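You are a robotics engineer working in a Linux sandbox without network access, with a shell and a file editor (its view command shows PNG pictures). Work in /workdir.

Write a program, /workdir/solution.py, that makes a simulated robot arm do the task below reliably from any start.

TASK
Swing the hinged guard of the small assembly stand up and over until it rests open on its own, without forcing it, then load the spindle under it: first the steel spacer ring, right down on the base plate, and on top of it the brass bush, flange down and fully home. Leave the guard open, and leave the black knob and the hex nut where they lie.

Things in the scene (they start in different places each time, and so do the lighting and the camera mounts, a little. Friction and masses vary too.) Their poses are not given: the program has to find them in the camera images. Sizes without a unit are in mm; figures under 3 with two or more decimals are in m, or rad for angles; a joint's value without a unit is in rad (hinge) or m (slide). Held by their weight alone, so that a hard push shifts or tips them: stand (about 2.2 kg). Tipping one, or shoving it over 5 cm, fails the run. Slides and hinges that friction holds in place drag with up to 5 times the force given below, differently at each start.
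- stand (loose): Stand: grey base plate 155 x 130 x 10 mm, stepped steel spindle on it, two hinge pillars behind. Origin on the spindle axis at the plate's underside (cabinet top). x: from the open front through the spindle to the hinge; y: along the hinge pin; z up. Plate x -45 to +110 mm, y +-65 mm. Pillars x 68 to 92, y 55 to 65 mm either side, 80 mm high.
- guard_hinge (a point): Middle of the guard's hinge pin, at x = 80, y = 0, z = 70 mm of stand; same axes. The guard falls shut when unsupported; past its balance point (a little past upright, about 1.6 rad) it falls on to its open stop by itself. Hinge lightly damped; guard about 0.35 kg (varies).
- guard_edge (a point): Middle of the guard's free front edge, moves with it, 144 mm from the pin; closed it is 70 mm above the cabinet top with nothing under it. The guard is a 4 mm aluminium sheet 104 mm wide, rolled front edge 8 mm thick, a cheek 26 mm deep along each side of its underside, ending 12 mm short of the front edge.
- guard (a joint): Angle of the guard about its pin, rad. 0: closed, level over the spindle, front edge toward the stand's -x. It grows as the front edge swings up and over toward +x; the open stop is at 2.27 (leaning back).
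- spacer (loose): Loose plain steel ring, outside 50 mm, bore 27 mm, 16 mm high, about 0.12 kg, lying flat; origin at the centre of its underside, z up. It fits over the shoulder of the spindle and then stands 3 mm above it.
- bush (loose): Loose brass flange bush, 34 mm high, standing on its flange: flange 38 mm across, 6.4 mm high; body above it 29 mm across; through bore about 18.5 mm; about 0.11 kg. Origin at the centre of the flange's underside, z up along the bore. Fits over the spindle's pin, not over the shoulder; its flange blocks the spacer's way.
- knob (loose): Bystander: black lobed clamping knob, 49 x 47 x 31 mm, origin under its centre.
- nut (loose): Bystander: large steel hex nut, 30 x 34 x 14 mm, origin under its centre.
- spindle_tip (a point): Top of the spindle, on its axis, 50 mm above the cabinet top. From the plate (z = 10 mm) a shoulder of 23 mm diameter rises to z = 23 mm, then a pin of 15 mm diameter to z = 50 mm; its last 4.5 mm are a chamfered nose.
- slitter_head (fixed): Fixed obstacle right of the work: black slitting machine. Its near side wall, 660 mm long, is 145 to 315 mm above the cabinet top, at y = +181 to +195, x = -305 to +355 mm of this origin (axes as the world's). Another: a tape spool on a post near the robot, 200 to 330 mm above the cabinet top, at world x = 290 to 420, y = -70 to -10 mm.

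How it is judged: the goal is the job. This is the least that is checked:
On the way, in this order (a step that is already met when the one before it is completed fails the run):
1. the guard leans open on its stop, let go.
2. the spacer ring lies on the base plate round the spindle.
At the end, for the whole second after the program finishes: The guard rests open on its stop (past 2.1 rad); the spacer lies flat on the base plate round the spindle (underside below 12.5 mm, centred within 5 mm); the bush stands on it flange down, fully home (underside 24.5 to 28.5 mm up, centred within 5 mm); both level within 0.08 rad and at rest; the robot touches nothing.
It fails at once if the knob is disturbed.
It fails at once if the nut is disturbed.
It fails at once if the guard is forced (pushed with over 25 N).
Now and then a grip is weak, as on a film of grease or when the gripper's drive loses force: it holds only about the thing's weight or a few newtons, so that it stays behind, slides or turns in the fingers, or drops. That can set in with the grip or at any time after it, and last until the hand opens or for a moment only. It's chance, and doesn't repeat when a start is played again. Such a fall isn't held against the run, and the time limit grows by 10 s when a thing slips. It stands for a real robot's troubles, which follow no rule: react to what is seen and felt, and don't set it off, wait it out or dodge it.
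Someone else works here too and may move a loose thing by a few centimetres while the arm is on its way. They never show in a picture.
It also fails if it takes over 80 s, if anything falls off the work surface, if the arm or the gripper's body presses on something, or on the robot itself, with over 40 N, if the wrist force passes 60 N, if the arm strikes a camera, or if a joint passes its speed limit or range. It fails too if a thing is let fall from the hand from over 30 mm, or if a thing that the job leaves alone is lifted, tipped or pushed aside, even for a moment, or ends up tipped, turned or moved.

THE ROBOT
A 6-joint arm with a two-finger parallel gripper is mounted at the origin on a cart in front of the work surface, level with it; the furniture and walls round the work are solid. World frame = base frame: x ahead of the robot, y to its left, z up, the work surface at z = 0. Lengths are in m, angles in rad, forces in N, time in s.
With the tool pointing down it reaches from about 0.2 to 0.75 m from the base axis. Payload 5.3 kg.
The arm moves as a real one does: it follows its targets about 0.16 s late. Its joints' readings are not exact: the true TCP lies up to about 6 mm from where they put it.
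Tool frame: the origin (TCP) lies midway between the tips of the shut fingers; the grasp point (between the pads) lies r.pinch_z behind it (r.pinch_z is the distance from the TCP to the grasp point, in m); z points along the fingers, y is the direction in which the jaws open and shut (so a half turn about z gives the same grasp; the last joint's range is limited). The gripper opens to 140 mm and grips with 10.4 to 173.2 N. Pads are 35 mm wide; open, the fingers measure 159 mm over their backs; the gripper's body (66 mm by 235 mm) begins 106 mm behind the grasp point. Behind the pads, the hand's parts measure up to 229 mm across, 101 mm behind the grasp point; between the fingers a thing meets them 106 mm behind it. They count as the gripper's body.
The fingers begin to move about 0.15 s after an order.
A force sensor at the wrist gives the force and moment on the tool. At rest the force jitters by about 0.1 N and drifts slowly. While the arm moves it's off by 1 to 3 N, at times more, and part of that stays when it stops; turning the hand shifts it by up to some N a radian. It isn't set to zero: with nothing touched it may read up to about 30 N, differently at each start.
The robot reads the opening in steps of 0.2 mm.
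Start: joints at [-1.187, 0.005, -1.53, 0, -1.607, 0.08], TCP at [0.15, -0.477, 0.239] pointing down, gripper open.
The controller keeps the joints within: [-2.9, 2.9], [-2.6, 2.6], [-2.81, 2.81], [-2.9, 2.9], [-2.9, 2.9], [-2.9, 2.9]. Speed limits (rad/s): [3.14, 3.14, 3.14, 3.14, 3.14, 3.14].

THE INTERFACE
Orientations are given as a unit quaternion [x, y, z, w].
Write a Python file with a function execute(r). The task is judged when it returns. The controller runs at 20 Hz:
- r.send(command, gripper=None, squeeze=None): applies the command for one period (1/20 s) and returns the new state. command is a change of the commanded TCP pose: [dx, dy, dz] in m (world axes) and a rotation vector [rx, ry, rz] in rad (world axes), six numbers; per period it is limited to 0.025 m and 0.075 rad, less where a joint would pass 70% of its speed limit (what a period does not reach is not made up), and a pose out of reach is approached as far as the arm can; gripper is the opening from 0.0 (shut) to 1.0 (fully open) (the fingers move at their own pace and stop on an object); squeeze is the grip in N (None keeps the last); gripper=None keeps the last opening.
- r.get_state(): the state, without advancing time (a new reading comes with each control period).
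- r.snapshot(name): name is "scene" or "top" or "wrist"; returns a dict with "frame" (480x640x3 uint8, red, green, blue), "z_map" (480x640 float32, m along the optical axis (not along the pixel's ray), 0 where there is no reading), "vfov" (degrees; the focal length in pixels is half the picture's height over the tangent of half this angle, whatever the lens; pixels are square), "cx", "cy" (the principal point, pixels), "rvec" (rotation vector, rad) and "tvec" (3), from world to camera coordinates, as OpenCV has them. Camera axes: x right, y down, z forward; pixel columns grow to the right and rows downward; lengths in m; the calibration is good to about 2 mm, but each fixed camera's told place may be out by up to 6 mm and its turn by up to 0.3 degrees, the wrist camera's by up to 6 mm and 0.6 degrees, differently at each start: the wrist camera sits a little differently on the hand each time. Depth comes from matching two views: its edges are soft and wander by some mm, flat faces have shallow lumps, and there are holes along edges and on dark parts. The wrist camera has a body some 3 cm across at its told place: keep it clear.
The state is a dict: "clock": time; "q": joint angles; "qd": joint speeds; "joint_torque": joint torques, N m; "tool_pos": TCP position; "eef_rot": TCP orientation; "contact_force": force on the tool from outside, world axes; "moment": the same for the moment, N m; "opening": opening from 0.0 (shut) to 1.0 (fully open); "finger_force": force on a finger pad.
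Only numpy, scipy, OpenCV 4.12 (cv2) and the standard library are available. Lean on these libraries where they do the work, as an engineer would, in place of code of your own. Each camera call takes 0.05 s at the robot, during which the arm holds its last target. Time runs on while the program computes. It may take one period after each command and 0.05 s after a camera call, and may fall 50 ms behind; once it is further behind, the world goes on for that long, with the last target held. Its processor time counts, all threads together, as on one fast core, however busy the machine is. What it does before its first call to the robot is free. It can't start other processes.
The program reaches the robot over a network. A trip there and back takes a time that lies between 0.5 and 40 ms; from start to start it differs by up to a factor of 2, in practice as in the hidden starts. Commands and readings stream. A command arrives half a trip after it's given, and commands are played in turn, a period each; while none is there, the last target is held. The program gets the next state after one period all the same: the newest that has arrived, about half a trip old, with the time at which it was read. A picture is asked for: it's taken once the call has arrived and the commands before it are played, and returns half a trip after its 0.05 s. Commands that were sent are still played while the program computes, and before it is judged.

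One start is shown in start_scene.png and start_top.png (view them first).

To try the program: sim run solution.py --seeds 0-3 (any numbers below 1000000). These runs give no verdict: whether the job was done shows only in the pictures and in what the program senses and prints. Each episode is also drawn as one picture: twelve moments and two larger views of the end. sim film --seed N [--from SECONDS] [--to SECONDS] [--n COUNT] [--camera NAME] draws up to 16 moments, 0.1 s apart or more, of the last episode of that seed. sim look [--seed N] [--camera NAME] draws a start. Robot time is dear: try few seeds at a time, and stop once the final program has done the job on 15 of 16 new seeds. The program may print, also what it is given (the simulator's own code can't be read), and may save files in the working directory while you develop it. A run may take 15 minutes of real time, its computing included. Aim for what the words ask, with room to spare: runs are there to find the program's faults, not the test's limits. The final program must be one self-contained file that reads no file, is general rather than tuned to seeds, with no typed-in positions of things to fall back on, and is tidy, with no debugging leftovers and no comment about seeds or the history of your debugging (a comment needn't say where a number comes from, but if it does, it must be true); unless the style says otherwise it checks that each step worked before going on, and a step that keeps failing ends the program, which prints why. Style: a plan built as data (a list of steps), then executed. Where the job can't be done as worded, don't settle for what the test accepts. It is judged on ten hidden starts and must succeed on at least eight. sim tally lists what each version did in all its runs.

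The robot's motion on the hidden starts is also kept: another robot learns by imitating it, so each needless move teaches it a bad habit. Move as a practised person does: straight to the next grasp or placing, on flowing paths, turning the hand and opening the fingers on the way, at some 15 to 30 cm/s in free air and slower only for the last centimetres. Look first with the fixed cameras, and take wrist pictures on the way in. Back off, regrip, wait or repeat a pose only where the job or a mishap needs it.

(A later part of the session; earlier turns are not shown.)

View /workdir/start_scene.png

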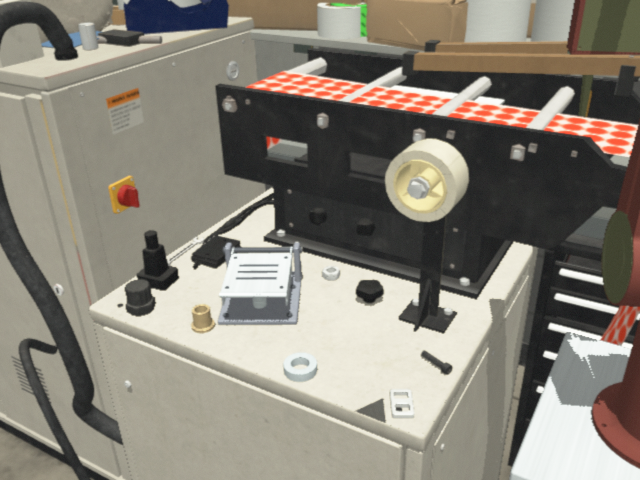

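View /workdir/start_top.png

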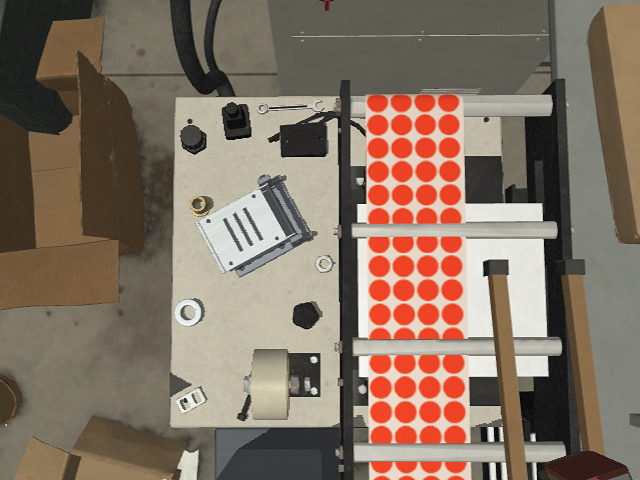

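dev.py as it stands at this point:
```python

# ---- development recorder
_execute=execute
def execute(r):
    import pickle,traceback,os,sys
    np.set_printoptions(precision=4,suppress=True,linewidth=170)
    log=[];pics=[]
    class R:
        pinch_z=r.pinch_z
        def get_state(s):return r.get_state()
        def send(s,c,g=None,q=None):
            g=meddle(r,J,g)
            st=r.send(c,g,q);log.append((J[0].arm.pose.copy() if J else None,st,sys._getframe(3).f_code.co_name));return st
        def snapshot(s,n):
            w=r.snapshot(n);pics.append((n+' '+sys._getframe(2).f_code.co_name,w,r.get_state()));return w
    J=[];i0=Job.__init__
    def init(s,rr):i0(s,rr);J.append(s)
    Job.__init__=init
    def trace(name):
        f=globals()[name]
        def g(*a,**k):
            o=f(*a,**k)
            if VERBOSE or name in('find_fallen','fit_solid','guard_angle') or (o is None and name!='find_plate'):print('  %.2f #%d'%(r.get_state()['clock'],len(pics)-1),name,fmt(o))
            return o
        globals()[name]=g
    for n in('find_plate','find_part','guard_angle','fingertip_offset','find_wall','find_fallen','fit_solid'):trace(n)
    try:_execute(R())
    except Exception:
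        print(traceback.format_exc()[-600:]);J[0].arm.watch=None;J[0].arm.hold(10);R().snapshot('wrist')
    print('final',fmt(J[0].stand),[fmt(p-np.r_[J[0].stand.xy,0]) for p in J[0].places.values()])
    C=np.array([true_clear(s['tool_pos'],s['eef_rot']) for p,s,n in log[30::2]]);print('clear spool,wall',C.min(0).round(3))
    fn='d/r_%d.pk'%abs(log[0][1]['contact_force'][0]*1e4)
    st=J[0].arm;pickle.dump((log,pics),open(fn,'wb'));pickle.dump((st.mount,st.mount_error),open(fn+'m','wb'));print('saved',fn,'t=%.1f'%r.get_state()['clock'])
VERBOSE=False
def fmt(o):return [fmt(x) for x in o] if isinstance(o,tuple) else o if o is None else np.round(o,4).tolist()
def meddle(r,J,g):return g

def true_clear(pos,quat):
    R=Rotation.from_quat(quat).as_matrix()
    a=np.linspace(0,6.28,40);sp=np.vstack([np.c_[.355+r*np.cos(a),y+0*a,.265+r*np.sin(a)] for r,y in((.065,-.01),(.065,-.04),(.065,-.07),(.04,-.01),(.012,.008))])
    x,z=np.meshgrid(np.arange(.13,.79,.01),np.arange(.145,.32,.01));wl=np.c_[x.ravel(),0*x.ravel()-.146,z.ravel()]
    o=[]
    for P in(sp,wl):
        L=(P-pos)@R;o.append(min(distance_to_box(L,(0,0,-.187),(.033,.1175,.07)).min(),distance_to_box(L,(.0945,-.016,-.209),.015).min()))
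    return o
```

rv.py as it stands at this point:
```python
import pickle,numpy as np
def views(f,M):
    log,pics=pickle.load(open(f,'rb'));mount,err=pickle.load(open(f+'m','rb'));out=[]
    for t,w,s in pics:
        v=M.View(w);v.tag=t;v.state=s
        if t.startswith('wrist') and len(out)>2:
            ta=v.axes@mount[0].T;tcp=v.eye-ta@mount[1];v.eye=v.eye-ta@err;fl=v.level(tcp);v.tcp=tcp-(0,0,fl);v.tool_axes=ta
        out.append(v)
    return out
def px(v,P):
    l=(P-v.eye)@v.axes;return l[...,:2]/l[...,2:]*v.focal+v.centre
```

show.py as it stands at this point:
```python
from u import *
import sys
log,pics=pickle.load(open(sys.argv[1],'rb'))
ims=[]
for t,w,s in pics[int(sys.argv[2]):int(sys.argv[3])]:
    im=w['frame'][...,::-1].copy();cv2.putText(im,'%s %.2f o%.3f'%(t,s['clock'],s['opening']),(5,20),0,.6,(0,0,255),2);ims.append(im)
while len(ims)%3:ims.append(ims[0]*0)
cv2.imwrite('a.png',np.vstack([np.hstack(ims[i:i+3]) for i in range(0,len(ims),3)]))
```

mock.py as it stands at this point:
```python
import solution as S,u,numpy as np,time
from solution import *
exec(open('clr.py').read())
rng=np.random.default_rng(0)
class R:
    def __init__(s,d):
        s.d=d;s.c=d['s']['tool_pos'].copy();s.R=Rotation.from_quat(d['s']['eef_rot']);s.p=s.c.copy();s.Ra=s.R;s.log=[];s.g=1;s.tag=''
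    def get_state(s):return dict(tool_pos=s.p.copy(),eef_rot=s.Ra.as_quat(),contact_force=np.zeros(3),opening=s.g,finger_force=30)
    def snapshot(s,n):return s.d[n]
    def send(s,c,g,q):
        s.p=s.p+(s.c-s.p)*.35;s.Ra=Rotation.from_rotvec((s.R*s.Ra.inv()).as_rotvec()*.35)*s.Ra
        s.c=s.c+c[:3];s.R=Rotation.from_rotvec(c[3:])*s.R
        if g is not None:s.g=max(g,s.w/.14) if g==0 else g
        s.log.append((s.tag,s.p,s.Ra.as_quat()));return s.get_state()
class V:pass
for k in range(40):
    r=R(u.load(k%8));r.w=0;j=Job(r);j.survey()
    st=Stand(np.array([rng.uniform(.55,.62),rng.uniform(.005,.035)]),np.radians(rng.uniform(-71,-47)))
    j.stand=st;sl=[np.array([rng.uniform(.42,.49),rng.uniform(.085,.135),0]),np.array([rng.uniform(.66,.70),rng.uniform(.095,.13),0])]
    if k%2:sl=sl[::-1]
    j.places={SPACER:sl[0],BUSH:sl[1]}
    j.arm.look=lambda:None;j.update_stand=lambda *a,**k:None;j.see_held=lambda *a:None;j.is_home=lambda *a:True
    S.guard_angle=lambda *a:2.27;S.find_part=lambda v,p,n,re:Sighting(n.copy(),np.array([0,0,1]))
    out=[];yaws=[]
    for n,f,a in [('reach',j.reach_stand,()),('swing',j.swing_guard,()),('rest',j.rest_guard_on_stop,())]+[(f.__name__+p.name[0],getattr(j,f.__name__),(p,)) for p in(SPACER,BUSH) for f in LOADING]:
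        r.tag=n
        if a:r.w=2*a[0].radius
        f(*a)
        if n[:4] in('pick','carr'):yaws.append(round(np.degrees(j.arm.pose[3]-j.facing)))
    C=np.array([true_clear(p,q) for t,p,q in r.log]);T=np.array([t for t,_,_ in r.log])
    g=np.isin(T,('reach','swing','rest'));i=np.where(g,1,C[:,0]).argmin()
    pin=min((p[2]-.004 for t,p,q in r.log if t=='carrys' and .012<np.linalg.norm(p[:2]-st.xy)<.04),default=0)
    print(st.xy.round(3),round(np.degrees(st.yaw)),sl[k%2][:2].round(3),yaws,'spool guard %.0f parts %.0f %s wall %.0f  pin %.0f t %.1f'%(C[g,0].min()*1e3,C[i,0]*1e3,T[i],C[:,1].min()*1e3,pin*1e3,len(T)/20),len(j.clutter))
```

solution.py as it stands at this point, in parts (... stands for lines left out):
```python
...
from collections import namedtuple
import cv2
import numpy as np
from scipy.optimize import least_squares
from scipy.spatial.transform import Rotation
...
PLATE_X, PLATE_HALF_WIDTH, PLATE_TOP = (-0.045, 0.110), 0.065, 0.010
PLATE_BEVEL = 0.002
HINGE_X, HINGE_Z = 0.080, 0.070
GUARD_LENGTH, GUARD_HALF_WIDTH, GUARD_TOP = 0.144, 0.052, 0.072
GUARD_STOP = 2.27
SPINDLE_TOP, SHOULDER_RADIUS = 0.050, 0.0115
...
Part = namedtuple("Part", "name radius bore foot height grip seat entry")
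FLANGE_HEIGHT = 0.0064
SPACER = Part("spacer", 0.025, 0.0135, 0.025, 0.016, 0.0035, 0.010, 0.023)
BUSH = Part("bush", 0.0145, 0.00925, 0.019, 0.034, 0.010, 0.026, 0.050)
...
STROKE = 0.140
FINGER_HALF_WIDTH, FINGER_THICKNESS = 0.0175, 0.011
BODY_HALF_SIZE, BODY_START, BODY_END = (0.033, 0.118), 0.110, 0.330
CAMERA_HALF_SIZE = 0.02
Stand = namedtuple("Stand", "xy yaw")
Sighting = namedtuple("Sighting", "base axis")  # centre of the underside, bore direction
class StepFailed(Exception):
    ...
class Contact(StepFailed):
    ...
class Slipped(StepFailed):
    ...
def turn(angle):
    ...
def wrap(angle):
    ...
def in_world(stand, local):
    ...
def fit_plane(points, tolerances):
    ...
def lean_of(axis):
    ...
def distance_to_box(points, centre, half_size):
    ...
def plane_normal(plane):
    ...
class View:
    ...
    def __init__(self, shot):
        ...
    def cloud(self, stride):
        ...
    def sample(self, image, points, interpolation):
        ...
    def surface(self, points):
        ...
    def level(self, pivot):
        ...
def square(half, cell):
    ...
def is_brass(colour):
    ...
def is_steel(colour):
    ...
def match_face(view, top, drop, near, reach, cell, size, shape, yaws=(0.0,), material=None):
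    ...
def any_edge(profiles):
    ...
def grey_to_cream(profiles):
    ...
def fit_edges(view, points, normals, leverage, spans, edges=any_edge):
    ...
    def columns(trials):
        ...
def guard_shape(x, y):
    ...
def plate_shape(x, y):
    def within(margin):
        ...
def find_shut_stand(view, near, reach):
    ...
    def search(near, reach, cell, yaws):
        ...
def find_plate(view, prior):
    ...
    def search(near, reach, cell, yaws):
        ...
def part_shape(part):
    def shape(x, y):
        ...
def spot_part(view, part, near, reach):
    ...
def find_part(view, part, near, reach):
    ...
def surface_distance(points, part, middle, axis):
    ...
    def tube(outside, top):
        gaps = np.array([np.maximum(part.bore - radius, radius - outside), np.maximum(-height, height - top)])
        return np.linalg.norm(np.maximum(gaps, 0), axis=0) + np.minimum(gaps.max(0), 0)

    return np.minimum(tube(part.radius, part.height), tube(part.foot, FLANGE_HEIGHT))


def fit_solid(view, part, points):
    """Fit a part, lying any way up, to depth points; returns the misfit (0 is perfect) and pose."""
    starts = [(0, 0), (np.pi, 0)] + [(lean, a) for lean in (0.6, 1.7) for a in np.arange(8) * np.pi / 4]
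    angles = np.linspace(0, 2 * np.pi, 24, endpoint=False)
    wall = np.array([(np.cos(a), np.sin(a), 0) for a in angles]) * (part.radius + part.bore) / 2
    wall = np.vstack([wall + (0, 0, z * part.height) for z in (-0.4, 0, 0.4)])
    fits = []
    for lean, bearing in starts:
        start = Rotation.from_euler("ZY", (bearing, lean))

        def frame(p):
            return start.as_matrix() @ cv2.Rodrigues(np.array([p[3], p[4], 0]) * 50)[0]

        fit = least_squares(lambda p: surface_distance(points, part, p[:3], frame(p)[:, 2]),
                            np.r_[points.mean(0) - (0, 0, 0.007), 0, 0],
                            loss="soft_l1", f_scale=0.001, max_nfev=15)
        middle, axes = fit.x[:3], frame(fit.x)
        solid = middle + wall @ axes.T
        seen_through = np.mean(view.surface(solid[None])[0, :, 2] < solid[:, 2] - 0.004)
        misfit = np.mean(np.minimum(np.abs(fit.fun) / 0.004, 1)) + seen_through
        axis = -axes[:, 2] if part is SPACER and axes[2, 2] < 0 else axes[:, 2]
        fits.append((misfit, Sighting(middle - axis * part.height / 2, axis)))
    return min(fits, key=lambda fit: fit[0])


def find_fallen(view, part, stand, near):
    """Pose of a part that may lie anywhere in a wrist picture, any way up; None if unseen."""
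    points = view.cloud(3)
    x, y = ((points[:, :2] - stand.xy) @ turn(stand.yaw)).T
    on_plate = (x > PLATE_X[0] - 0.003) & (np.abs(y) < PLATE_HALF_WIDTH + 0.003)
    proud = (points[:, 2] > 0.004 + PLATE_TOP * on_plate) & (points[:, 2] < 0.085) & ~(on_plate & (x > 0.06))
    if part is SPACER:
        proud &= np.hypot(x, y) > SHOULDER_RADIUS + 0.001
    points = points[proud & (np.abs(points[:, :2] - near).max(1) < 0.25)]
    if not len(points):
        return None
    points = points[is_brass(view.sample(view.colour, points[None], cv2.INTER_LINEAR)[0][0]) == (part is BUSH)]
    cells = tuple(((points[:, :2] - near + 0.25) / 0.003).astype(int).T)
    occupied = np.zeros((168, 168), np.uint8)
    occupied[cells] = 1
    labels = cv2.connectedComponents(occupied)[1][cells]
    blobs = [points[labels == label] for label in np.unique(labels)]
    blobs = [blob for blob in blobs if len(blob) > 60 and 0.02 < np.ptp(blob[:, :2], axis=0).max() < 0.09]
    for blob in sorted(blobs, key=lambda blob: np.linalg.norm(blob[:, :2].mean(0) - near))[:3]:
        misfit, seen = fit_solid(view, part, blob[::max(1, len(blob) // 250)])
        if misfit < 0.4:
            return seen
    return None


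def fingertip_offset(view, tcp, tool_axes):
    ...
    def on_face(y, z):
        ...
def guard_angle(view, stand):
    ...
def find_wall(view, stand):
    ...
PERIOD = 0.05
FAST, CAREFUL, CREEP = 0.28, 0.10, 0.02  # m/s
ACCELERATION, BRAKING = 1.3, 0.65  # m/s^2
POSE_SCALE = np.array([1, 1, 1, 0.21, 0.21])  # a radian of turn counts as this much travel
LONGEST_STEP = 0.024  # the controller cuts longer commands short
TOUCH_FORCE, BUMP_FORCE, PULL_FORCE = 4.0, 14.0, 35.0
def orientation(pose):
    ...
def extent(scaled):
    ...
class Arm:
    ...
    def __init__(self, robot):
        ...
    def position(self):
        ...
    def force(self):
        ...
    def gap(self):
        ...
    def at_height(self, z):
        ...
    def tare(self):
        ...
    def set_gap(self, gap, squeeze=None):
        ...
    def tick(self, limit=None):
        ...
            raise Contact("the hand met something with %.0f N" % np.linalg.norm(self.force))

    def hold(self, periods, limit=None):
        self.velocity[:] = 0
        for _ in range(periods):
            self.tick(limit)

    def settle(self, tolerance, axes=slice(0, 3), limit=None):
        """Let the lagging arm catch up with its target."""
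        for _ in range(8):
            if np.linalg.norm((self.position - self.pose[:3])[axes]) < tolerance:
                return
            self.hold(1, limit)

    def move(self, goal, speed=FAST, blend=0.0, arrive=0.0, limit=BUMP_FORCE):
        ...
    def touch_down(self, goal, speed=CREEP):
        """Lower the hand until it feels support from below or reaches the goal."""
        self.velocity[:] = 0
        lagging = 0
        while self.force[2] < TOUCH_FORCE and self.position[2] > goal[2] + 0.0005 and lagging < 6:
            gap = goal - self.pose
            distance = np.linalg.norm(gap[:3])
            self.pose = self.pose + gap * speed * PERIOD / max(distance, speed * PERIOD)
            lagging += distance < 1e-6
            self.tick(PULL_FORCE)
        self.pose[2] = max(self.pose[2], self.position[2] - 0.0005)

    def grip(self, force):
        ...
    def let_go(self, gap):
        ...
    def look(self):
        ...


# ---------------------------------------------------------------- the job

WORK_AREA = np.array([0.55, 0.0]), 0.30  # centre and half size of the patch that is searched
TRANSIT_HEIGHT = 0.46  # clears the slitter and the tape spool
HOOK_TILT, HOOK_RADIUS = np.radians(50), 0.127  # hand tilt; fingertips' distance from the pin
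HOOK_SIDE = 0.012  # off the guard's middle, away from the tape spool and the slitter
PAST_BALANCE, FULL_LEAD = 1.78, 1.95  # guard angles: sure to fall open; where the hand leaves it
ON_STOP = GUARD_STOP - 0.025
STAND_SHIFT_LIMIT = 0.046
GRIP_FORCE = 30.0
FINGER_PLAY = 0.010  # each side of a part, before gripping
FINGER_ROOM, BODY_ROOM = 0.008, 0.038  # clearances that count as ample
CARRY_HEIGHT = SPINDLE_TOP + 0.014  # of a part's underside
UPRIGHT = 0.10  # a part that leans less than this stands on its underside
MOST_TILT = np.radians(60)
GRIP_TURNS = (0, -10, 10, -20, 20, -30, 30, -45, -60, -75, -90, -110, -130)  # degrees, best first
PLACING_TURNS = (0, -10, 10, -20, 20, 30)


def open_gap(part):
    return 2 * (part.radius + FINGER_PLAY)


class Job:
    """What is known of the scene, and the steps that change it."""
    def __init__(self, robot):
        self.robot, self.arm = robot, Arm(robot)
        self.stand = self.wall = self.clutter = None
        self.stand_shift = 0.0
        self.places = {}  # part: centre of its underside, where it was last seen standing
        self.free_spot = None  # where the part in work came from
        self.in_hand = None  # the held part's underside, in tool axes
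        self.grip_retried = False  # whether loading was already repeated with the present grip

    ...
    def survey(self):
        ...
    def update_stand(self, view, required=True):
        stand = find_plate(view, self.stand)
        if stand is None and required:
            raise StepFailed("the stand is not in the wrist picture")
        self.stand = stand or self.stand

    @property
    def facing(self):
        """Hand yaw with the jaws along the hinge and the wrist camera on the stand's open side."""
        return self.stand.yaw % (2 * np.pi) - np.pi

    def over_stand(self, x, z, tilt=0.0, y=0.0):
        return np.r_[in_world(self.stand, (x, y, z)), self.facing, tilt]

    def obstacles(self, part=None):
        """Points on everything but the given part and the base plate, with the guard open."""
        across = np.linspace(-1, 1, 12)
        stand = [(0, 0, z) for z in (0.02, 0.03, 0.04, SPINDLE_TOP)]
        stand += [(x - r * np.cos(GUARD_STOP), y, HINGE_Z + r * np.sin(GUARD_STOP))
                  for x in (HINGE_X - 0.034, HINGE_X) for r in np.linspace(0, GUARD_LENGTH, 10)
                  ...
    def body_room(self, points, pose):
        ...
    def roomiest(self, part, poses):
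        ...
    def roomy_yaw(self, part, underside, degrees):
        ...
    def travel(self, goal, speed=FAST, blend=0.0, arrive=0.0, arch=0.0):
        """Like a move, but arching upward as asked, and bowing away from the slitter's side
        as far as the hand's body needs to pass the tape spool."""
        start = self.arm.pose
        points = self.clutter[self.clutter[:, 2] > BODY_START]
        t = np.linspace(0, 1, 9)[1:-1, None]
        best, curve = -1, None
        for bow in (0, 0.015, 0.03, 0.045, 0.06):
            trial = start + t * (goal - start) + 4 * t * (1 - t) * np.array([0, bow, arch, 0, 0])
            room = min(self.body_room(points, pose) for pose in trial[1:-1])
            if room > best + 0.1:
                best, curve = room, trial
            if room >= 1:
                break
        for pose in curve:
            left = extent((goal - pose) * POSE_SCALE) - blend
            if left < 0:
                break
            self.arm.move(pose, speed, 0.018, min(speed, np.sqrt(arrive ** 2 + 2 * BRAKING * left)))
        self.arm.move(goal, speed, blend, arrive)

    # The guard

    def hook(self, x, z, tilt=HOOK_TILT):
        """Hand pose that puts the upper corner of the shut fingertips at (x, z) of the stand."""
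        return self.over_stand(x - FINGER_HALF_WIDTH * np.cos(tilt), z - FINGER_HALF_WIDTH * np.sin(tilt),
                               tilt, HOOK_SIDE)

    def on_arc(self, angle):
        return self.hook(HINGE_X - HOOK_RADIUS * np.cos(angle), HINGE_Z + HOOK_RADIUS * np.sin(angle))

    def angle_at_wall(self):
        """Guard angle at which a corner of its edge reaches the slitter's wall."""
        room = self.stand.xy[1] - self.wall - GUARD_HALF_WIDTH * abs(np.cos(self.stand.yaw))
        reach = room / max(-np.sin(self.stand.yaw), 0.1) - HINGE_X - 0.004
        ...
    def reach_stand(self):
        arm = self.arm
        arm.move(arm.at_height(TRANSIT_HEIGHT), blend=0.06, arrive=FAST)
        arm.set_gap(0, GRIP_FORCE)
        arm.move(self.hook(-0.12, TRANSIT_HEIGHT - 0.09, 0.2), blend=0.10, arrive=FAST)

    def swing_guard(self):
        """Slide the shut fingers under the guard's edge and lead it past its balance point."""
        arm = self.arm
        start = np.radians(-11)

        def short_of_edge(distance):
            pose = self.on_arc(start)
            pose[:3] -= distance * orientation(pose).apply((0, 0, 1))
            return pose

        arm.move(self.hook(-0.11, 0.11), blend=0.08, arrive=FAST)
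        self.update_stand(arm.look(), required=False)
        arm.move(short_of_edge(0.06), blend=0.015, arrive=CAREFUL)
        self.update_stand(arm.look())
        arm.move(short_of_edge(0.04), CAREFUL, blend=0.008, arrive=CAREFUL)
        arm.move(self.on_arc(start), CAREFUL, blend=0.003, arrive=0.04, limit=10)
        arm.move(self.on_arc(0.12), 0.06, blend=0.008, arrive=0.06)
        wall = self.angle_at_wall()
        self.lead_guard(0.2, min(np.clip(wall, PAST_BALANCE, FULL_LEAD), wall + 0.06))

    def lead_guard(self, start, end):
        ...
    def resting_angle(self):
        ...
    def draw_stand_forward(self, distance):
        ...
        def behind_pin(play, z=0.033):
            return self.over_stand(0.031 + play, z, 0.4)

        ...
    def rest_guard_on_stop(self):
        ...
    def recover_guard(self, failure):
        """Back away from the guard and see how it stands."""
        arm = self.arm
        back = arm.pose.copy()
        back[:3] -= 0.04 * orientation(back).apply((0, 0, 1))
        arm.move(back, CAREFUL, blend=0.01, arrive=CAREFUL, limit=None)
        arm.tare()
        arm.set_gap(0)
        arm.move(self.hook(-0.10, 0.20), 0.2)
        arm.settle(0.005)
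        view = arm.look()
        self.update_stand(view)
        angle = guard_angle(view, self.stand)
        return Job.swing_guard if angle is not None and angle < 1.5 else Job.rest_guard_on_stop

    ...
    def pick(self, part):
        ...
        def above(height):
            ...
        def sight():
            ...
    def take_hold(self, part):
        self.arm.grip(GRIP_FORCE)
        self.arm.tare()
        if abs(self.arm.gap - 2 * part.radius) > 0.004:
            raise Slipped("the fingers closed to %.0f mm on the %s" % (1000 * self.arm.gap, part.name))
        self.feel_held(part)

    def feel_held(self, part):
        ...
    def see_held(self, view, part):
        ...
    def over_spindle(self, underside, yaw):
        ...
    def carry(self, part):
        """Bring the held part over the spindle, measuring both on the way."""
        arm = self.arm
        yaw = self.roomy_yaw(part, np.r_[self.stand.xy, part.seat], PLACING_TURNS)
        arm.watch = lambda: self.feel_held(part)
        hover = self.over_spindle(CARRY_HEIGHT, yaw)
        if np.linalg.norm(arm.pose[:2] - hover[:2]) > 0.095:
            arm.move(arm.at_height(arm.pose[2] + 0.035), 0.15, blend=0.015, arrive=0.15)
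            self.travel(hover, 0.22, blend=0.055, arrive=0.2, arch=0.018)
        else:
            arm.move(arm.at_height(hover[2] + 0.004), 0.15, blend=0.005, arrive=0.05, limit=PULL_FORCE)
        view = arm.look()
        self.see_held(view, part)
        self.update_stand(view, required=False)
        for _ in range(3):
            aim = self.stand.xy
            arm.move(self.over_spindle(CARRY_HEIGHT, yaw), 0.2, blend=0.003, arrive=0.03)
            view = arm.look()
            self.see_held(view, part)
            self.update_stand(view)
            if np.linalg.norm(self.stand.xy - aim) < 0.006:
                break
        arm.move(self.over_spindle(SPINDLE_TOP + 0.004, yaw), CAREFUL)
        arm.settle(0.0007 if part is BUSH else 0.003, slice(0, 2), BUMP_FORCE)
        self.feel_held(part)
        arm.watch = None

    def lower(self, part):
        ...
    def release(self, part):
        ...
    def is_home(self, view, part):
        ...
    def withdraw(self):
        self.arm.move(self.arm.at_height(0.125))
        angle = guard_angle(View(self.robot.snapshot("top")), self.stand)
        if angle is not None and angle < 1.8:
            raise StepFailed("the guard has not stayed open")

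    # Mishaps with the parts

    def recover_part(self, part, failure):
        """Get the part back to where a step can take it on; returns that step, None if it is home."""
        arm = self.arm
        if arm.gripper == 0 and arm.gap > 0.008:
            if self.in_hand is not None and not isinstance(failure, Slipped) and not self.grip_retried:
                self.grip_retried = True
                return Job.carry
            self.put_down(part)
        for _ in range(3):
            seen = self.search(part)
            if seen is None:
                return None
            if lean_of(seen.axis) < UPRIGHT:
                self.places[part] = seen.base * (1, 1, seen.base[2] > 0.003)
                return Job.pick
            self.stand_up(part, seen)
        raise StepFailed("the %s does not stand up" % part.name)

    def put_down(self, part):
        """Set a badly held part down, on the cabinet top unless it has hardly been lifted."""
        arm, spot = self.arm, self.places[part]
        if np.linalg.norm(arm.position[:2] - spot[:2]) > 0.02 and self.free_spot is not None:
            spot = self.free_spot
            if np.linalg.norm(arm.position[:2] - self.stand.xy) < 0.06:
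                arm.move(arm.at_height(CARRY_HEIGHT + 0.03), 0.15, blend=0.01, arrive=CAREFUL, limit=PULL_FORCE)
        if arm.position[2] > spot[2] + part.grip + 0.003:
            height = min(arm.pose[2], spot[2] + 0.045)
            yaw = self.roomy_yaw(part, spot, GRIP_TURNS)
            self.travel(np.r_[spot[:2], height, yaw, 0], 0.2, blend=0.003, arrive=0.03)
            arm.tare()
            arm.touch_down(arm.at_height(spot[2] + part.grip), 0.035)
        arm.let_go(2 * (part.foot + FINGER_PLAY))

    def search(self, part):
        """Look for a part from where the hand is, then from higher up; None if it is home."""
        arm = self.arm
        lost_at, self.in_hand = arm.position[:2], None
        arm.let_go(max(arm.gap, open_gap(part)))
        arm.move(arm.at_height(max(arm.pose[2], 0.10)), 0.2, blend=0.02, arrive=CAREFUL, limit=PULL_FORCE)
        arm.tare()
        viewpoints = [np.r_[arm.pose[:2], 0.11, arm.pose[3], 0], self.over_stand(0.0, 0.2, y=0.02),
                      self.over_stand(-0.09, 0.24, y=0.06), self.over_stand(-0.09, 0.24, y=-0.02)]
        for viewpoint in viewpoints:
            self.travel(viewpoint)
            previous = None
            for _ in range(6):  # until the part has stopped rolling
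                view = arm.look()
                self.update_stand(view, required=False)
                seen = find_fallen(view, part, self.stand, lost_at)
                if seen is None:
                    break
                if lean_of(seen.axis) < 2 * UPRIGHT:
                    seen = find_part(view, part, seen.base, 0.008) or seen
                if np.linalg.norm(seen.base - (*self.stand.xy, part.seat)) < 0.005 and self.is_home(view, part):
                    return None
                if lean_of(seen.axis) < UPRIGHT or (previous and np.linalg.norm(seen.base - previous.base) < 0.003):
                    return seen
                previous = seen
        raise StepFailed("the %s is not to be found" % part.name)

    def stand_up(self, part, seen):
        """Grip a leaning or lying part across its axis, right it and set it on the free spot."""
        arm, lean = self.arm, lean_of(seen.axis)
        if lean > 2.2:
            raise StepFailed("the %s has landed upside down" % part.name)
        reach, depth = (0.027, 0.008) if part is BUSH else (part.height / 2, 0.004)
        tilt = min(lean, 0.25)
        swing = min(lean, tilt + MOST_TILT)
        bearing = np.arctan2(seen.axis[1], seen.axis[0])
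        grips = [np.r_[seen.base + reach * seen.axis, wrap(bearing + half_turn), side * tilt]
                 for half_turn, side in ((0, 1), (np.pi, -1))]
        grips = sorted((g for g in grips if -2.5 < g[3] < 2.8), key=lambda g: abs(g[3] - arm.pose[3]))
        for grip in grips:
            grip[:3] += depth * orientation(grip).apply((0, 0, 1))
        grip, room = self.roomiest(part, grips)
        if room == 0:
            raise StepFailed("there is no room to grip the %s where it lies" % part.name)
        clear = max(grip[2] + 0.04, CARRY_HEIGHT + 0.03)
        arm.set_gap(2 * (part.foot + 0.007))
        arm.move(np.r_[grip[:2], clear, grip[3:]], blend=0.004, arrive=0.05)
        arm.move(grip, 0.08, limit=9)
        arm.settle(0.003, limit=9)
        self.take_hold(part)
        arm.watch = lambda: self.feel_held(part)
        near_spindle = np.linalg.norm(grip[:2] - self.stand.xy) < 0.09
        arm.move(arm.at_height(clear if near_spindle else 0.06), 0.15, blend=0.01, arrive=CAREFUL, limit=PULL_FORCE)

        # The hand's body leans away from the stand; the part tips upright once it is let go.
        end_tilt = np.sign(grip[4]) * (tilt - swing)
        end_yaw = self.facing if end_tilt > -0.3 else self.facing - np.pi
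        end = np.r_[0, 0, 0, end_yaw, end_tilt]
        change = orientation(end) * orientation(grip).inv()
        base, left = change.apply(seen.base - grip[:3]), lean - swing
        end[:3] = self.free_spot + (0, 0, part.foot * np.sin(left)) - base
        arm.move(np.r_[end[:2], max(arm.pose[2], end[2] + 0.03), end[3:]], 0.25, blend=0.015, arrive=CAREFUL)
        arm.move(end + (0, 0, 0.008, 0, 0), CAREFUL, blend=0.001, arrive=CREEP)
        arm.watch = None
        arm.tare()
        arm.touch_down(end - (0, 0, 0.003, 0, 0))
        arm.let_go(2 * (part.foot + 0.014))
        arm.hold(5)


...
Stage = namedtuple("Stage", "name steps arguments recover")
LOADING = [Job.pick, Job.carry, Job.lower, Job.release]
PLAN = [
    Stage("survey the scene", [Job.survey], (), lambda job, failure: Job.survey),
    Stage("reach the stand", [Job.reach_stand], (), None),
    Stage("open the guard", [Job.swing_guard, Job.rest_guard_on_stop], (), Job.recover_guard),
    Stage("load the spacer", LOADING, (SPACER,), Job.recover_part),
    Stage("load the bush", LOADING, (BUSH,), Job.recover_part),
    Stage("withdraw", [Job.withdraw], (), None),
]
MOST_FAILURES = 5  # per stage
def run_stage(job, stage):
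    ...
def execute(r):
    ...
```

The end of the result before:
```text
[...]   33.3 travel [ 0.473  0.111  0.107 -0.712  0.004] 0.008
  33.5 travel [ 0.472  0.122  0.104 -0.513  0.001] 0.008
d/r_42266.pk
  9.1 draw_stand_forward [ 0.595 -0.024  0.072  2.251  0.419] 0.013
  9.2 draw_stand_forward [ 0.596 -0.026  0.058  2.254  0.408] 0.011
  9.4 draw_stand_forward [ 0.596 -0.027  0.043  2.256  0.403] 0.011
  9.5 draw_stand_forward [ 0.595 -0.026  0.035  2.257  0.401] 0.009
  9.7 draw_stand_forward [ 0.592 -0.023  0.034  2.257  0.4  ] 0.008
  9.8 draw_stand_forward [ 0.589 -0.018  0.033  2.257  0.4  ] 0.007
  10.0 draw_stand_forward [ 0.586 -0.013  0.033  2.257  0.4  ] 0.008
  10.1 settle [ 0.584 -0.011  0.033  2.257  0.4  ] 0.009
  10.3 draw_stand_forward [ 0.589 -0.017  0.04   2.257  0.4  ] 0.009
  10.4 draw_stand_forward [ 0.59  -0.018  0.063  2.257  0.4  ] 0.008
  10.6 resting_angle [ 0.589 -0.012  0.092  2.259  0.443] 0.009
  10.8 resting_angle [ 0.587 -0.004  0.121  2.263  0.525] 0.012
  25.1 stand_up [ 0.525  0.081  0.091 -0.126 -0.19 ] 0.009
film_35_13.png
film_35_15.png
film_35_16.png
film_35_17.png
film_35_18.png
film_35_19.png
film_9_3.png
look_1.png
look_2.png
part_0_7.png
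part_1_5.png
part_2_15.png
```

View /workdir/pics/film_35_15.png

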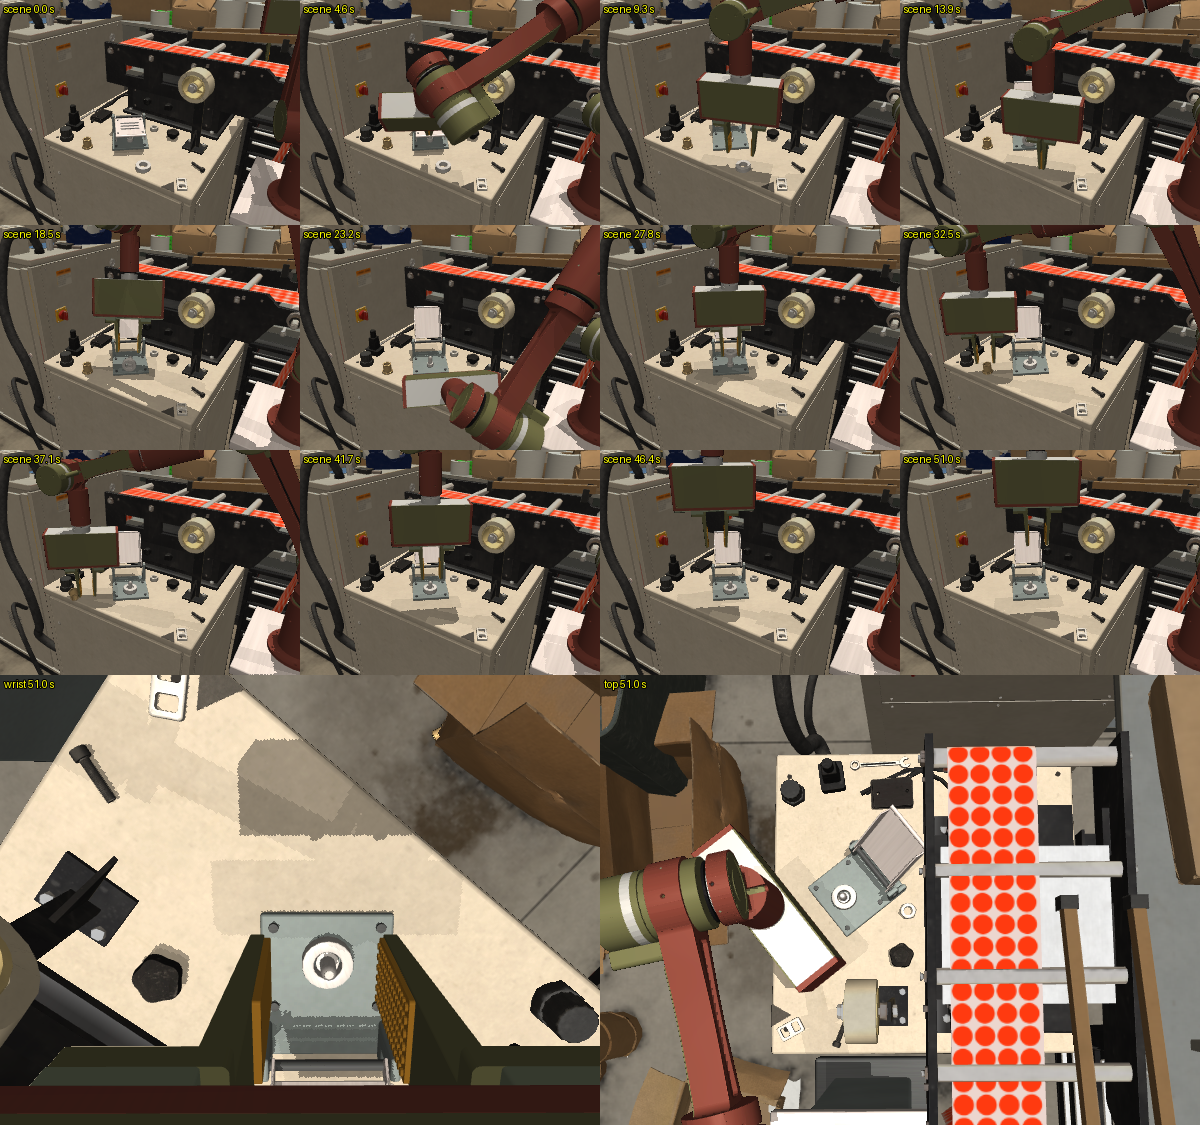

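```bash
cd /workdir; python3 - <<'E'
exec(open('ed.py').read())
between("def fit_solid","def find_fallen",'''def fit_solid(view, part, points):
    """Fit a part, lying any way up, to depth points; returns the misfit (0 is perfect) and pose."""
    angles = np.linspace(0, 2 * np.pi, 24, endpoint=False)
    spokes, up = np.c_[np.cos(angles), np.sin(angles), 0 * angles], np.array([0, 0, part.height / 2])
    faces = [(part.radius * spokes + level * up, spokes, part.height / 3) for level in (-0.67, 0, 0.67)]
    faces += [((part.bore + outside) / 2 * spokes + end * up, 0 * spokes + (0, 0, end), outside - part.bore)
              for end, outside in ((1, part.radius), (-1, part.foot))]
    skin, normals = np.vstack([face[0] for face in faces]), np.vstack([face[1] for face in faces])
    areas = np.repeat([face[2] for face in faces], len(spokes))
    core = np.vstack([0.85 * skin, 0.9 * (part.foot * spokes - up)])

    def misfit(middle, axes):
        distances = surface_distance(points, part, middle, axes[:, 2])
        inner = middle + core @ axes.T
        seen_through = view.surface(inner[None])[0, :, 2] < inner[:, 2] - 0.004
        return np.mean(np.minimum(np.abs(distances) / 0.004, 1)) + np.mean(seen_through)

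    def refined(middle, axes):
        def turned(p):
            return axes @ cv2.Rodrigues(np.array([p[3], p[4], 0]) / part.radius)[0]
        p = least_squares(lambda p: surface_distance(points, part, middle + p[:3], turned(p)[:, 2]),
                          np.full(5, 0.0003), loss="soft_l1", f_scale=0.001, x_scale=0.002, max_nfev=25).x
        return middle + p[:3], turned(p)

    centroid, starts = points.mean(0), []
    for lean in (0, 0.4, 0.8, 1.3, 1.7, 2.3, np.pi):
        for bearing in angles[::2] if 0 < lean < np.pi else [0]:
            axes = Rotation.from_euler("ZY", (bearing, lean)).as_matrix()
            shown = areas * np.maximum(normals @ axes.T @ (view.eye - centroid), 0)
            starts.append((centroid - axes @ np.average(skin, 0, shown), axes))
    fits = [refined(*start) for start in sorted(starts, key=lambda start: misfit(*start))[:8]]
    middle, axes = min(fits, key=lambda fit: misfit(*fit))
    middle, axes = min([(middle, axes), refined(middle, axes * (1, -1, -1))], key=lambda fit: misfit(*fit))
    axis = -axes[:, 2] if part is SPACER and axes[2, 2] < 0 else axes[:, 2]
    return misfit(middle, axes), Sighting(middle - axis * part.height / 2, axis)


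''')
rep("        if misfit < 0.4:","        if misfit < 0.33:")
rep("HOOK_SIDE = 0.012  # off the guard's middle, away from the tape spool and the slitter","HOOK_SIDE, HOOK_TURN = 0.012, np.radians(-15)  # keep the hand's body off the spool and the slitter")
between("    def hook(","    def on_arc",'''    def hook(self, x, z, tilt=HOOK_TILT):
        """Hand pose that puts the upper corner of the shut fingertips at (x, z) of the stand."""
        pose = np.r_[in_world(self.stand, (x, HOOK_SIDE, z)), self.facing + HOOK_TURN, tilt]
        pose[:3] += orientation(pose).apply((FINGER_HALF_WIDTH, 0, 0))
        return pose

''')
rep('''    def over_stand(self, x, z, tilt=0.0, y=0.0):
        return np.r_[in_world(self.stand, (x, y, z)), self.facing, tilt]

''','')
rep('''            return self.over_stand(0.031 + play, z, 0.4)
''','''            return np.r_[self.stand.xy - turn(yaw) @ (0.0285 + play, 0), z, yaw, 0.3]
''')
rep('''        arm = self.arm

        def behind_pin''','''        arm, yaw = self.arm, self.facing + HOOK_TURN

        def behind_pin''')
rep('''        arm.move(short_of_edge(0.06), blend=0.015, arrive=CAREFUL)
        self.update_stand(arm.look())
        arm.move(short_of_edge(0.04), CAREFUL, blend=0.008, arrive=CAREFUL)
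''','''        arm.move(short_of_edge(0.06), blend=0.015, arrive=CAREFUL)
        self.update_stand(arm.look())
        for _ in range(3):
            arm.move(short_of_edge(0.036), CAREFUL, blend=0.004, arrive=0.08)
            if self.update_stand(arm.look(), required=False) < 0.005:
                break
            arm.move(short_of_edge(0.055), CAREFUL, blend=0.008, arrive=0.04)
''')
rep('''        stand = find_plate(view, self.stand)
        if stand is None and required:
            raise StepFailed("the stand is not in the wrist picture")
        self.stand = stand or self.stand
''','''        """Find the stand afresh, as someone may have moved it; returns by how much."""
        before, stand = self.stand, find_plate(view, self.stand)
        if stand is None and required:
            raise StepFailed("the stand is not in the wrist picture")
        self.stand = stand or before
        return np.linalg.norm(self.stand.xy - before.xy)
''')
rep('''            aim = self.stand.xy
''','')
rep('''            self.update_stand(view)
            if np.linalg.norm(self.stand.xy - aim) < 0.006:''','''            if self.update_stand(view) < 0.006:''')
between("        t = np.linspace(0, 1, 9)","            if room > best + 0.1",'''        t = np.linspace(0, 1, max(9, int(extent((goal - start) * POSE_SCALE) / 0.03)))[1:-1, None]
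        best, curve = -1, None
        for bow in BOWS:
            trial = start + t * (goal - start) + 4 * t * (1 - t) * np.array([*bow, arch, 0, 0])
            room = min(self.body_room(points, pose) for pose in trial[1:-1])
''')
rep("PLACING_TURNS = (0, -10, 10, -20, 20, 30)\n","PLACING_TURNS = (0, -10, 10, -20, 20, 30)\nBOWS = ((0, 0), (0, 0.015), (0, 0.03), (0.02, 0.02), (0, 0.045), (0.04, 0.02), (0, 0.06), (0.06, 0.02))\n")
rep('''        """Like a move, but arching upward as asked, and bowing away from the slitter's side
        as far as the hand's body needs to pass the tape spool."""''','''        """Like a move, but arched upward as asked, and bowed sideways as far as the hand's body
        needs to pass the tape spool."""''')
rep('''    def settle(self,''','''    def brake(self):
        while extent(self.velocity) > 1e-6:
            self.velocity *= max(0.0, 1 - ACCELERATION * PERIOD / extent(self.velocity))
            self.pose = self.pose + self.velocity * PERIOD / POSE_SCALE
            self.tick()

    def settle(self,''')
rep('''            self.tick(PULL_FORCE)
''','''            self.tick(PULL_FORCE)
            if self.watch:
                self.watch()
''')
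between("    def recover_part","    def stand_up",'''    def recover_part(self, part, failure):
        """Get the part back to where a step can take it on; returns that step, None if it is home."""
        arm = self.arm
        arm.brake()
        arm.hold(4)  # fingers that have lost a part need a moment to shut
        if self.is_holding(part):
            if self.in_hand is not None and not isinstance(failure, Slipped) and not self.grip_retried:
                self.grip_retried = True
                return Job.carry
            self.put_down(part)
        for _ in range(3):
            seen = self.search(part)
            if seen is None:
                return None
            if lean_of(seen.axis) < UPRIGHT:
                self.places[part] = seen.base * (1, 1, seen.base[2] > 0.003)
                return Job.pick
            self.stand_up(part, seen)
        raise StepFailed("the %s does not stand up" % part.name)

    def is_holding(self, part):
        return self.arm.gripper == 0 and self.arm.gap > part.radius

    def put_down(self, part):
        """Set a badly held part down: where it is if it was hardly lifted, else on the free spot."""
        arm = self.arm

        def still_there():
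            if not self.is_holding(part):
                raise Slipped("the %s left the fingers" % part.name)

        arm.watch = still_there
        floor = self.grip_pose[2]
        if np.linalg.norm(arm.position[:2] - self.grip_pose[:2]) > 0.025:
            if np.linalg.norm(arm.position[:2] - self.stand.xy) < 0.06:
                arm.move(arm.at_height(CARRY_HEIGHT + 0.03), 0.15, blend=0.01, arrive=CAREFUL, limit=PULL_FORCE)
            yaw, floor = self.roomy_yaw(part, self.free_spot, GRIP_TURNS), part.grip
            self.travel(np.r_[self.free_spot[:2], 0.045, yaw, 0], 0.2, blend=0.003, arrive=0.03)
        else:
            arm.move(np.r_[self.grip_pose[:2], max(arm.position[2], floor), self.grip_pose[3:]], CAREFUL)
        arm.tare()
        arm.touch_down(arm.at_height(floor), 0.035)
        arm.watch = None
        arm.let_go(2 * (part.foot + FINGER_PLAY))

    def search(self, part):
        """Find a part that is out of the fingers, once it lies still; None if it is home."""
        arm = self.arm
        lost_at, self.in_hand = arm.position[:2], None
        if self.is_holding(part) or arm.gripper > 0:
            arm.let_go(max(arm.gripper * STROKE, open_gap(part)))
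        arm.tare()
        arm.move(arm.at_height(max(arm.pose[2], 0.09)), 0.2, blend=0.015, arrive=CAREFUL, limit=PULL_FORCE)
        arm.set_gap(0.11)  # wide, to see between the fingers
        viewpoints = in_world(self.stand, [(0, 0.01, 0.14), (-0.09, 0.06, 0.2), (-0.09, -0.02, 0.2)]).tolist()
        if np.linalg.norm(lost_at - self.stand.xy) > 0.11:
            viewpoints.insert(0, (*lost_at, 0.11))
        for viewpoint in viewpoints:
            self.travel(np.r_[viewpoint, self.roomy_yaw(part, np.array(viewpoint), GRIP_TURNS), 0])
            previous = None
            for _ in range(8):
                view = arm.look()
                self.update_stand(view, required=False)
                seen = find_fallen(view, part, self.stand, lost_at)
                if seen is None:
                    break
                if lean_of(seen.axis) < 2 * UPRIGHT:
                    seen = find_part(view, part, seen.base, 0.008) or seen
                if np.linalg.norm(seen.base - (*self.stand.xy, part.seat)) < 0.006 and self.is_home(view, part):
                    return None
                middle = seen.base + seen.axis * part.height / 2
                if lean_of(seen.axis) < UPRIGHT or (previous is not None and np.allclose(middle, previous, atol=0.002)):
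                    return seen
                previous = middle
        raise StepFailed("the %s is not to be found" % part.name)

''')
rep('''        self.arm.grip(GRIP_FORCE)
''','''        self.grip_pose = self.arm.pose.copy()
        self.arm.grip(GRIP_FORCE)
''')
rep('''        self.grip_retried = False  #''','''        self.grip_pose = None  # where the fingers last shut on a part
        self.grip_retried = False  #''')
rep('''        arm.move(np.r_[grip[:2], clear, grip[3:]], blend=0.004, arrive=0.05)''','''        self.travel(np.r_[grip[:2], clear, grip[3:]], blend=0.004, arrive=0.05)''')
between("        end_yaw = self.facing if","        arm.move(end + (0, 0, 0.008",'''        outward = self.facing if end_tilt > -0.3 else self.facing - np.pi
        ends = [np.r_[self.free_spot + (0, 0, part.foot * np.sin(lean - swing)), outward + np.radians(d), end_tilt]
                for d in GRIP_TURNS[:8]]
        for end in ends:
            end[:3] -= (orientation(end) * orientation(grip).inv()).apply(seen.base - grip[:3])
        end = self.roomiest(part, ends)[0]
        self.travel(np.r_[end[:2], max(arm.pose[2], end[2] + 0.03), end[3:]], 0.25, blend=0.015, arrive=CAREFUL)
''')
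rep('''        if self.is_holding(part) or arm.gripper > 0:
            arm.let_go(max(arm.gripper * STROKE, open_gap(part)))
''','')
save()
d=open('dev.py').read()
d=d.replace("pickle.dump((log,pics),open(fn,'wb'))","pickle.dump((log,[(t,dict(w,frame=cv2.imencode('.png',w['frame'])[1],z_map=cv2.imencode('.png',(w['z_map']*2e4).clip(0,65535).astype('u2'))[1]),s) for t,w,s in pics]),open(fn,'wb'))")
open('dev.py','w').write(d)
r=open('rv.py').read().replace("import pickle,numpy as np","import pickle,cv2,numpy as np\ndef dec(w):return w if w['frame'].ndim==3 else dict(w,frame=cv2.imdecode(w['frame'],-1),z_map=(cv2.imdecode(w['z_map'],-1)/2e4).astype('f4'))").replace("M.View(w)","M.View(dec(w))")
open('rv.py','w').write(r)
r=open('show.py').read().replace("import sys","import sys,rv").replace("w['frame'][...","rv.dec(w)['frame'][...");open('show.py','w').write(r)
m=open('mock.py').read()
m=m.replace("j.update_stand=lambda *a,**k:None","j.update_stand=lambda *a,**k:0").replace("rng.uniform(.005,.035)","rng.uniform(-.035,.035)").replace("S.guard_angle=lambda *a:2.27;","S.guard_angle=lambda *a:2.27;need=np.clip(-.162-(st.xy[1]+.1766*np.sin(st.yaw)-.052*np.cos(st.yaw)),0,.04)/.85;").replace("('rest',j.rest_guard_on_stop,())]","('rest',j.rest_guard_on_stop,())]+[('draw',lambda:j.draw_stand_forward(need),()),('rest',j.rest_guard_on_stop,())]*int(need>0)").replace("('reach','swing','rest'))","('reach','swing','rest','draw'))").replace("'spool guard %.0f parts","T[np.where(g,C[:,0],1).argmin()],'spool guard %.0f parts").replace("p[:2]-st.xy","p[:2]-j.stand.xy")
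open('mock.py','w').write(m)
E
python3 mock.py; cat > t13.py <<'E'
import solution as S,rv,glob,pickle,time,sys
from solution import *
np.set_printoptions(precision=3,suppress=True)
fs=S.fit_solid
def f(*a):o=fs(*a);print('     ',round(o[0],2),o[1].base,o[1].axis);return o
S.fit_solid=f
for f,st in(('57975',([.6062,.0079],-.85)),('56507',([.6038,.039],-.93)),('42266',([.5657,.0118],-.87))):
    s=Stand(np.array(st[0]),st[1]);p=SPACER
    for i,v in enumerate(rv.views('d/r_%s.pk'%f,S)):
        if 'release' in v.tag:p=BUSH
        if 'search' in v.tag:print(f,i,p.name);t=time.process_time();find_fallen(v,p,s,s.xy);print('      t',round(time.process_time()-t,2))
E
python3 t13.py
```

```text
[ 0.595 -0.016] -70 [0.421 0.126] [0, 0, 0, 0] rest spool guard 53 parts 24 carrys wall 88  pin 64 t 20.5 2590
[0.601 0.003] -49 [0.477 0.085] [0, 0, -45, 0] draw spool guard 50 parts 20 pickb wall 48  pin 59 t 19.2 2724
[ 0.601 -0.023] -50 [0.458 0.1  ] [-30, 0, 0, 0] rest spool guard 37 parts 21 carrys wall 46  pin 64 t 19.8 2448
[0.559 0.012] -55 [0.463 0.104] [0, 10, -20, 10] rest spool guard 20 parts 21 carryb wall 53  pin 63 t 19.5 2588
[0.598 0.011] -54 [0.447 0.092] [-30, 0, 0, 0] rest spool guard 56 parts 26 carrys wall 63  pin 64 t 19.6 2298
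[ 0.572 -0.001] -50 [0.485 0.103] [0, -10, -20, -10] rest spool guard 22 parts 11 pickb wall 64  pin 62 t 19.1 2584
[ 0.592 -0.011] -62 [0.482 0.096] [-20, 0, 0, 0] rest spool guard 45 parts 24 carrys wall 77  pin 63 t 19.7 2422
[0.608 0.02 ] -65 [0.481 0.088] [-75, 0, -20, 0] rest spool guard 73 parts 21 pickb wall 87  pin 65 t 20.1 2354
[0.582 0.021] -65 [0.424 0.105] [-10, 0, 0, 0] rest spool guard 76 parts 22 carrys wall 88  pin 64 t 17.2 2590
[ 0.591 -0.014] -55 [0.434 0.132] [0, 0, -10, 0] rest spool guard 38 parts 21 pickb wall 62  pin 59 t 20.0 2724
[0.594 0.03 ] -60 [0.487 0.11 ] [-10, 0, 0, 0] rest spool guard 89 parts 27 carrys wall 89  pin 63 t 16.9 2448
[0.62  0.031] -60 [0.473 0.11 ] [-45, 0, -10, 0] swing spool guard 113 parts 27 pickb wall 90  pin 62 t 17.4 2588
[0.579 0.016] -54 [0.485 0.091] [-30, 0, 0, 0] swing spool guard 64 parts 20 carrys wall 67  pin 63 t 16.9 2298
[ 0.618 -0.034] -50 [0.489 0.133] [0, 0, 0, 0] rest spool guard 46 parts 26 pickb wall 35  pin 61 t 20.1 2584
[0.612 0.023] -59 [0.436 0.125] [-10, 0, 0, 0] swing spool guard 102 parts 32 carrys wall 80  pin 64 t 17.4 2422
[ 0.588 -0.004] -49 [0.423 0.122] [0, 0, -20, 0] rest spool guard 34 parts 18 carryb wall 49  pin 61 t 19.9 2354
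[ 0.6   -0.034] -53 [0.456 0.131] [-10, 0, 0, 0] rest spool guard 35 parts 21 carrys wall 39  pin 64 t 20.1 2590
[ 0.555 -0.011] -61 [0.488 0.113] [0, 20, -10, 30] rest spool guard 9 parts 22 pickb wall 48  pin 62 t 19.8 2724
[ 0.612 -0.019] -68 [0.44  0.114] [-10, 0, 0, 0] rest spool guard 67 parts 32 carrys wall 81  pin 64 t 20.4 2448
[ 0.589 -0.015] -61 [0.477 0.116] [0, 0, 0, 0] rest spool guard 41 parts 23 pickb wall 73  pin 62 t 20.1 2588
[0.589 0.007] -51 [0.43  0.105] [-20, 0, 0, 0] rest spool guard 43 parts 27 carrys wall 54  pin 64 t 19.5 2298
[ 0.608 -0.006] -51 [0.421 0.103] [-30, 0, -30, 0] rest spool guard 54 parts 21 pickb wall 55  pin 59 t 20.1 2584
[0.569 0.014] -48 [0.429 0.128] [-20, 0, 0, 0] swing spool guard 47 parts 27 carrys wall 58  pin 63 t 17.2 2422
[ 0.58  -0.001] -48 [0.474 0.1  ] [0, 0, -30, 0] rest spool guard 28 parts 11 pickb wall 46  pin 62 t 19.3 2354
[0.612 0.001] -63 [0.49  0.101] [-20, 0, -10, 0] rest spool guard 70 parts 29 carrys wall 84  pin 62 t 19.6 2590
[0.607 0.012] -48 [0.485 0.122] [0, 0, -10, 0] swing spool guard 73 parts 25 pickb wall 55  pin 59 t 17.1 2724
[0.56  0.012] -54 [0.432 0.105] [-30, 10, 0, 10] swing spool guard 46 parts 24 carrys wall 50  pin 62 t 17.4 2448
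[ 0.59  -0.021] -58 [0.457 0.089] [0, 0, -30, 0] rest spool guard 37 parts 20 carryb wall 61  pin 63 t 20.2 2588
[0.55  0.019] -48 [0.461 0.101] [-30, 10, -10, 20] swing spool guard 36 parts 13 carrys wall 46  pin 64 t 17.1 2298
[0.564 0.005] -57 [0.487 0.089] [0, -10, -30, 20] rest spool guard 22 parts 17 carryb wall 47  pin 63 t 19.5 2584
[ 0.562 -0.008] -69 [0.471 0.089] [-20, 0, 0, 0] draw spool guard 24 parts 21 carrys wall 96  pin 58 t 19.9 2422
[0.583 0.029] -53 [0.484 0.091] [-75, 0, -30, 0] swing spool guard 73 parts 24 pickb wall 77  pin 65 t 17.8 2354
[0.611 0.009] -59 [0.431 0.119] [-10, 0, 0, 0] rest spool guard 70 parts 25 carrys wall 74  pin 64 t 19.8 2590
[0.582 0.001] -52 [0.426 0.114] [0, 0, -20, 0] rest spool guard 35 parts 25 carryb wall 57  pin 61 t 19.9 2724
[0.584 0.034] -67 [0.487 0.125] [0, 0, 0, 0] rest spool guard 85 parts 24 carrys wall 103  pin 61 t 16.9 2448
[0.592 0.011] -49 [0.425 0.127] [0, 0, -10, 0] swing spool guard 63 parts 25 pickb wall 55  pin 59 t 17.5 2588
[0.62 0.02] -59 [0.45  0.129] [0, 0, -20, 0] swing spool guard 106 parts 33 carrys wall 78  pin 64 t 17.3 2298
[0.605 0.021] -63 [0.476 0.096] [-45, 0, -20, 0] rest spool guard 98 parts 22 pickb wall 85  pin 62 t 17.2 2584
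[ 0.588 -0.027] -61 [0.42  0.122] [0, 0, 0, 0] rest spool guard 36 parts 25 carrys wall 60  pin 64 t 20.6 2422
[0.599 0.022] -47 [0.479 0.106] [0, 0, -20, 0] swing spool guard 73 parts 23 pickb wall 65  pin 61 t 17.1 2354
57975 9 spacer
      0.61 [ 0.596  0.077 -0.   ] [0.21  0.586 0.783]
      t 0.08
57975 10 spacer
      0.74 [0.592 0.084 0.008] [-0.071 -0.992  0.101]
      t 0.09
57975 11 spacer
      0.18 [0.582 0.063 0.006] [-0.181  0.203  0.962]
      t 0.06
57975 12 spacer
      0.19 [0.582 0.063 0.006] [-0.182  0.201  0.962]
      t 0.06
57975 13 spacer
      0.16 [ 0.48   0.096 -0.   ] [-0.001 -0.008  1.   ]
      t 0.06
57975 22 bush
      0.17 [0.634 0.045 0.01 ] [0.006 0.007 1.   ]
      t 0.06
56507 8 spacer
      0.17 [0.689 0.123 0.   ] [-0.009 -0.013  1.   ]
      t 0.07
56507 17 bush
      0.14 [0.51  0.154 0.018] [ 0.156 -0.98  -0.124]
      t 0.09
56507 18 bush
      0.14 [0.51  0.154 0.019] [ 0.134 -0.981 -0.137]
      t 0.08
56507 19 bush
      0.25 [ 0.464  0.106 -0.   ] [0.006 0.007 1.   ]
      t 0.07
42266 13 spacer
      0.62 [0.529 0.074 0.003] [-0.783 -0.551  0.287]
      0.43 [ 0.308  0.112 -0.008] [0.066 0.003 0.998]
      t 0.14
42266 14 spacer
      0.66 [0.532 0.072 0.006] [-0.787 -0.587  0.186]
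      0.39 [ 0.318  0.112 -0.016] [-0.809  0.146  0.569]
      t 0.13
42266 15 spacer
      0.18 [0.545 0.072 0.006] [-0.166  0.191  0.968]
      t 0.06
42266 16 spacer
      0.19 [0.545 0.072 0.006] [-0.163  0.193  0.968]
      t 0.06
42266 17 spacer
      0.15 [ 0.461  0.109 -0.   ] [-0.001  0.001  1.   ]
      t 0.06
42266 27 bush
      0.15 [0.567 0.011 0.025] [0.005 0.001 1.   ]
      t 0.07
```

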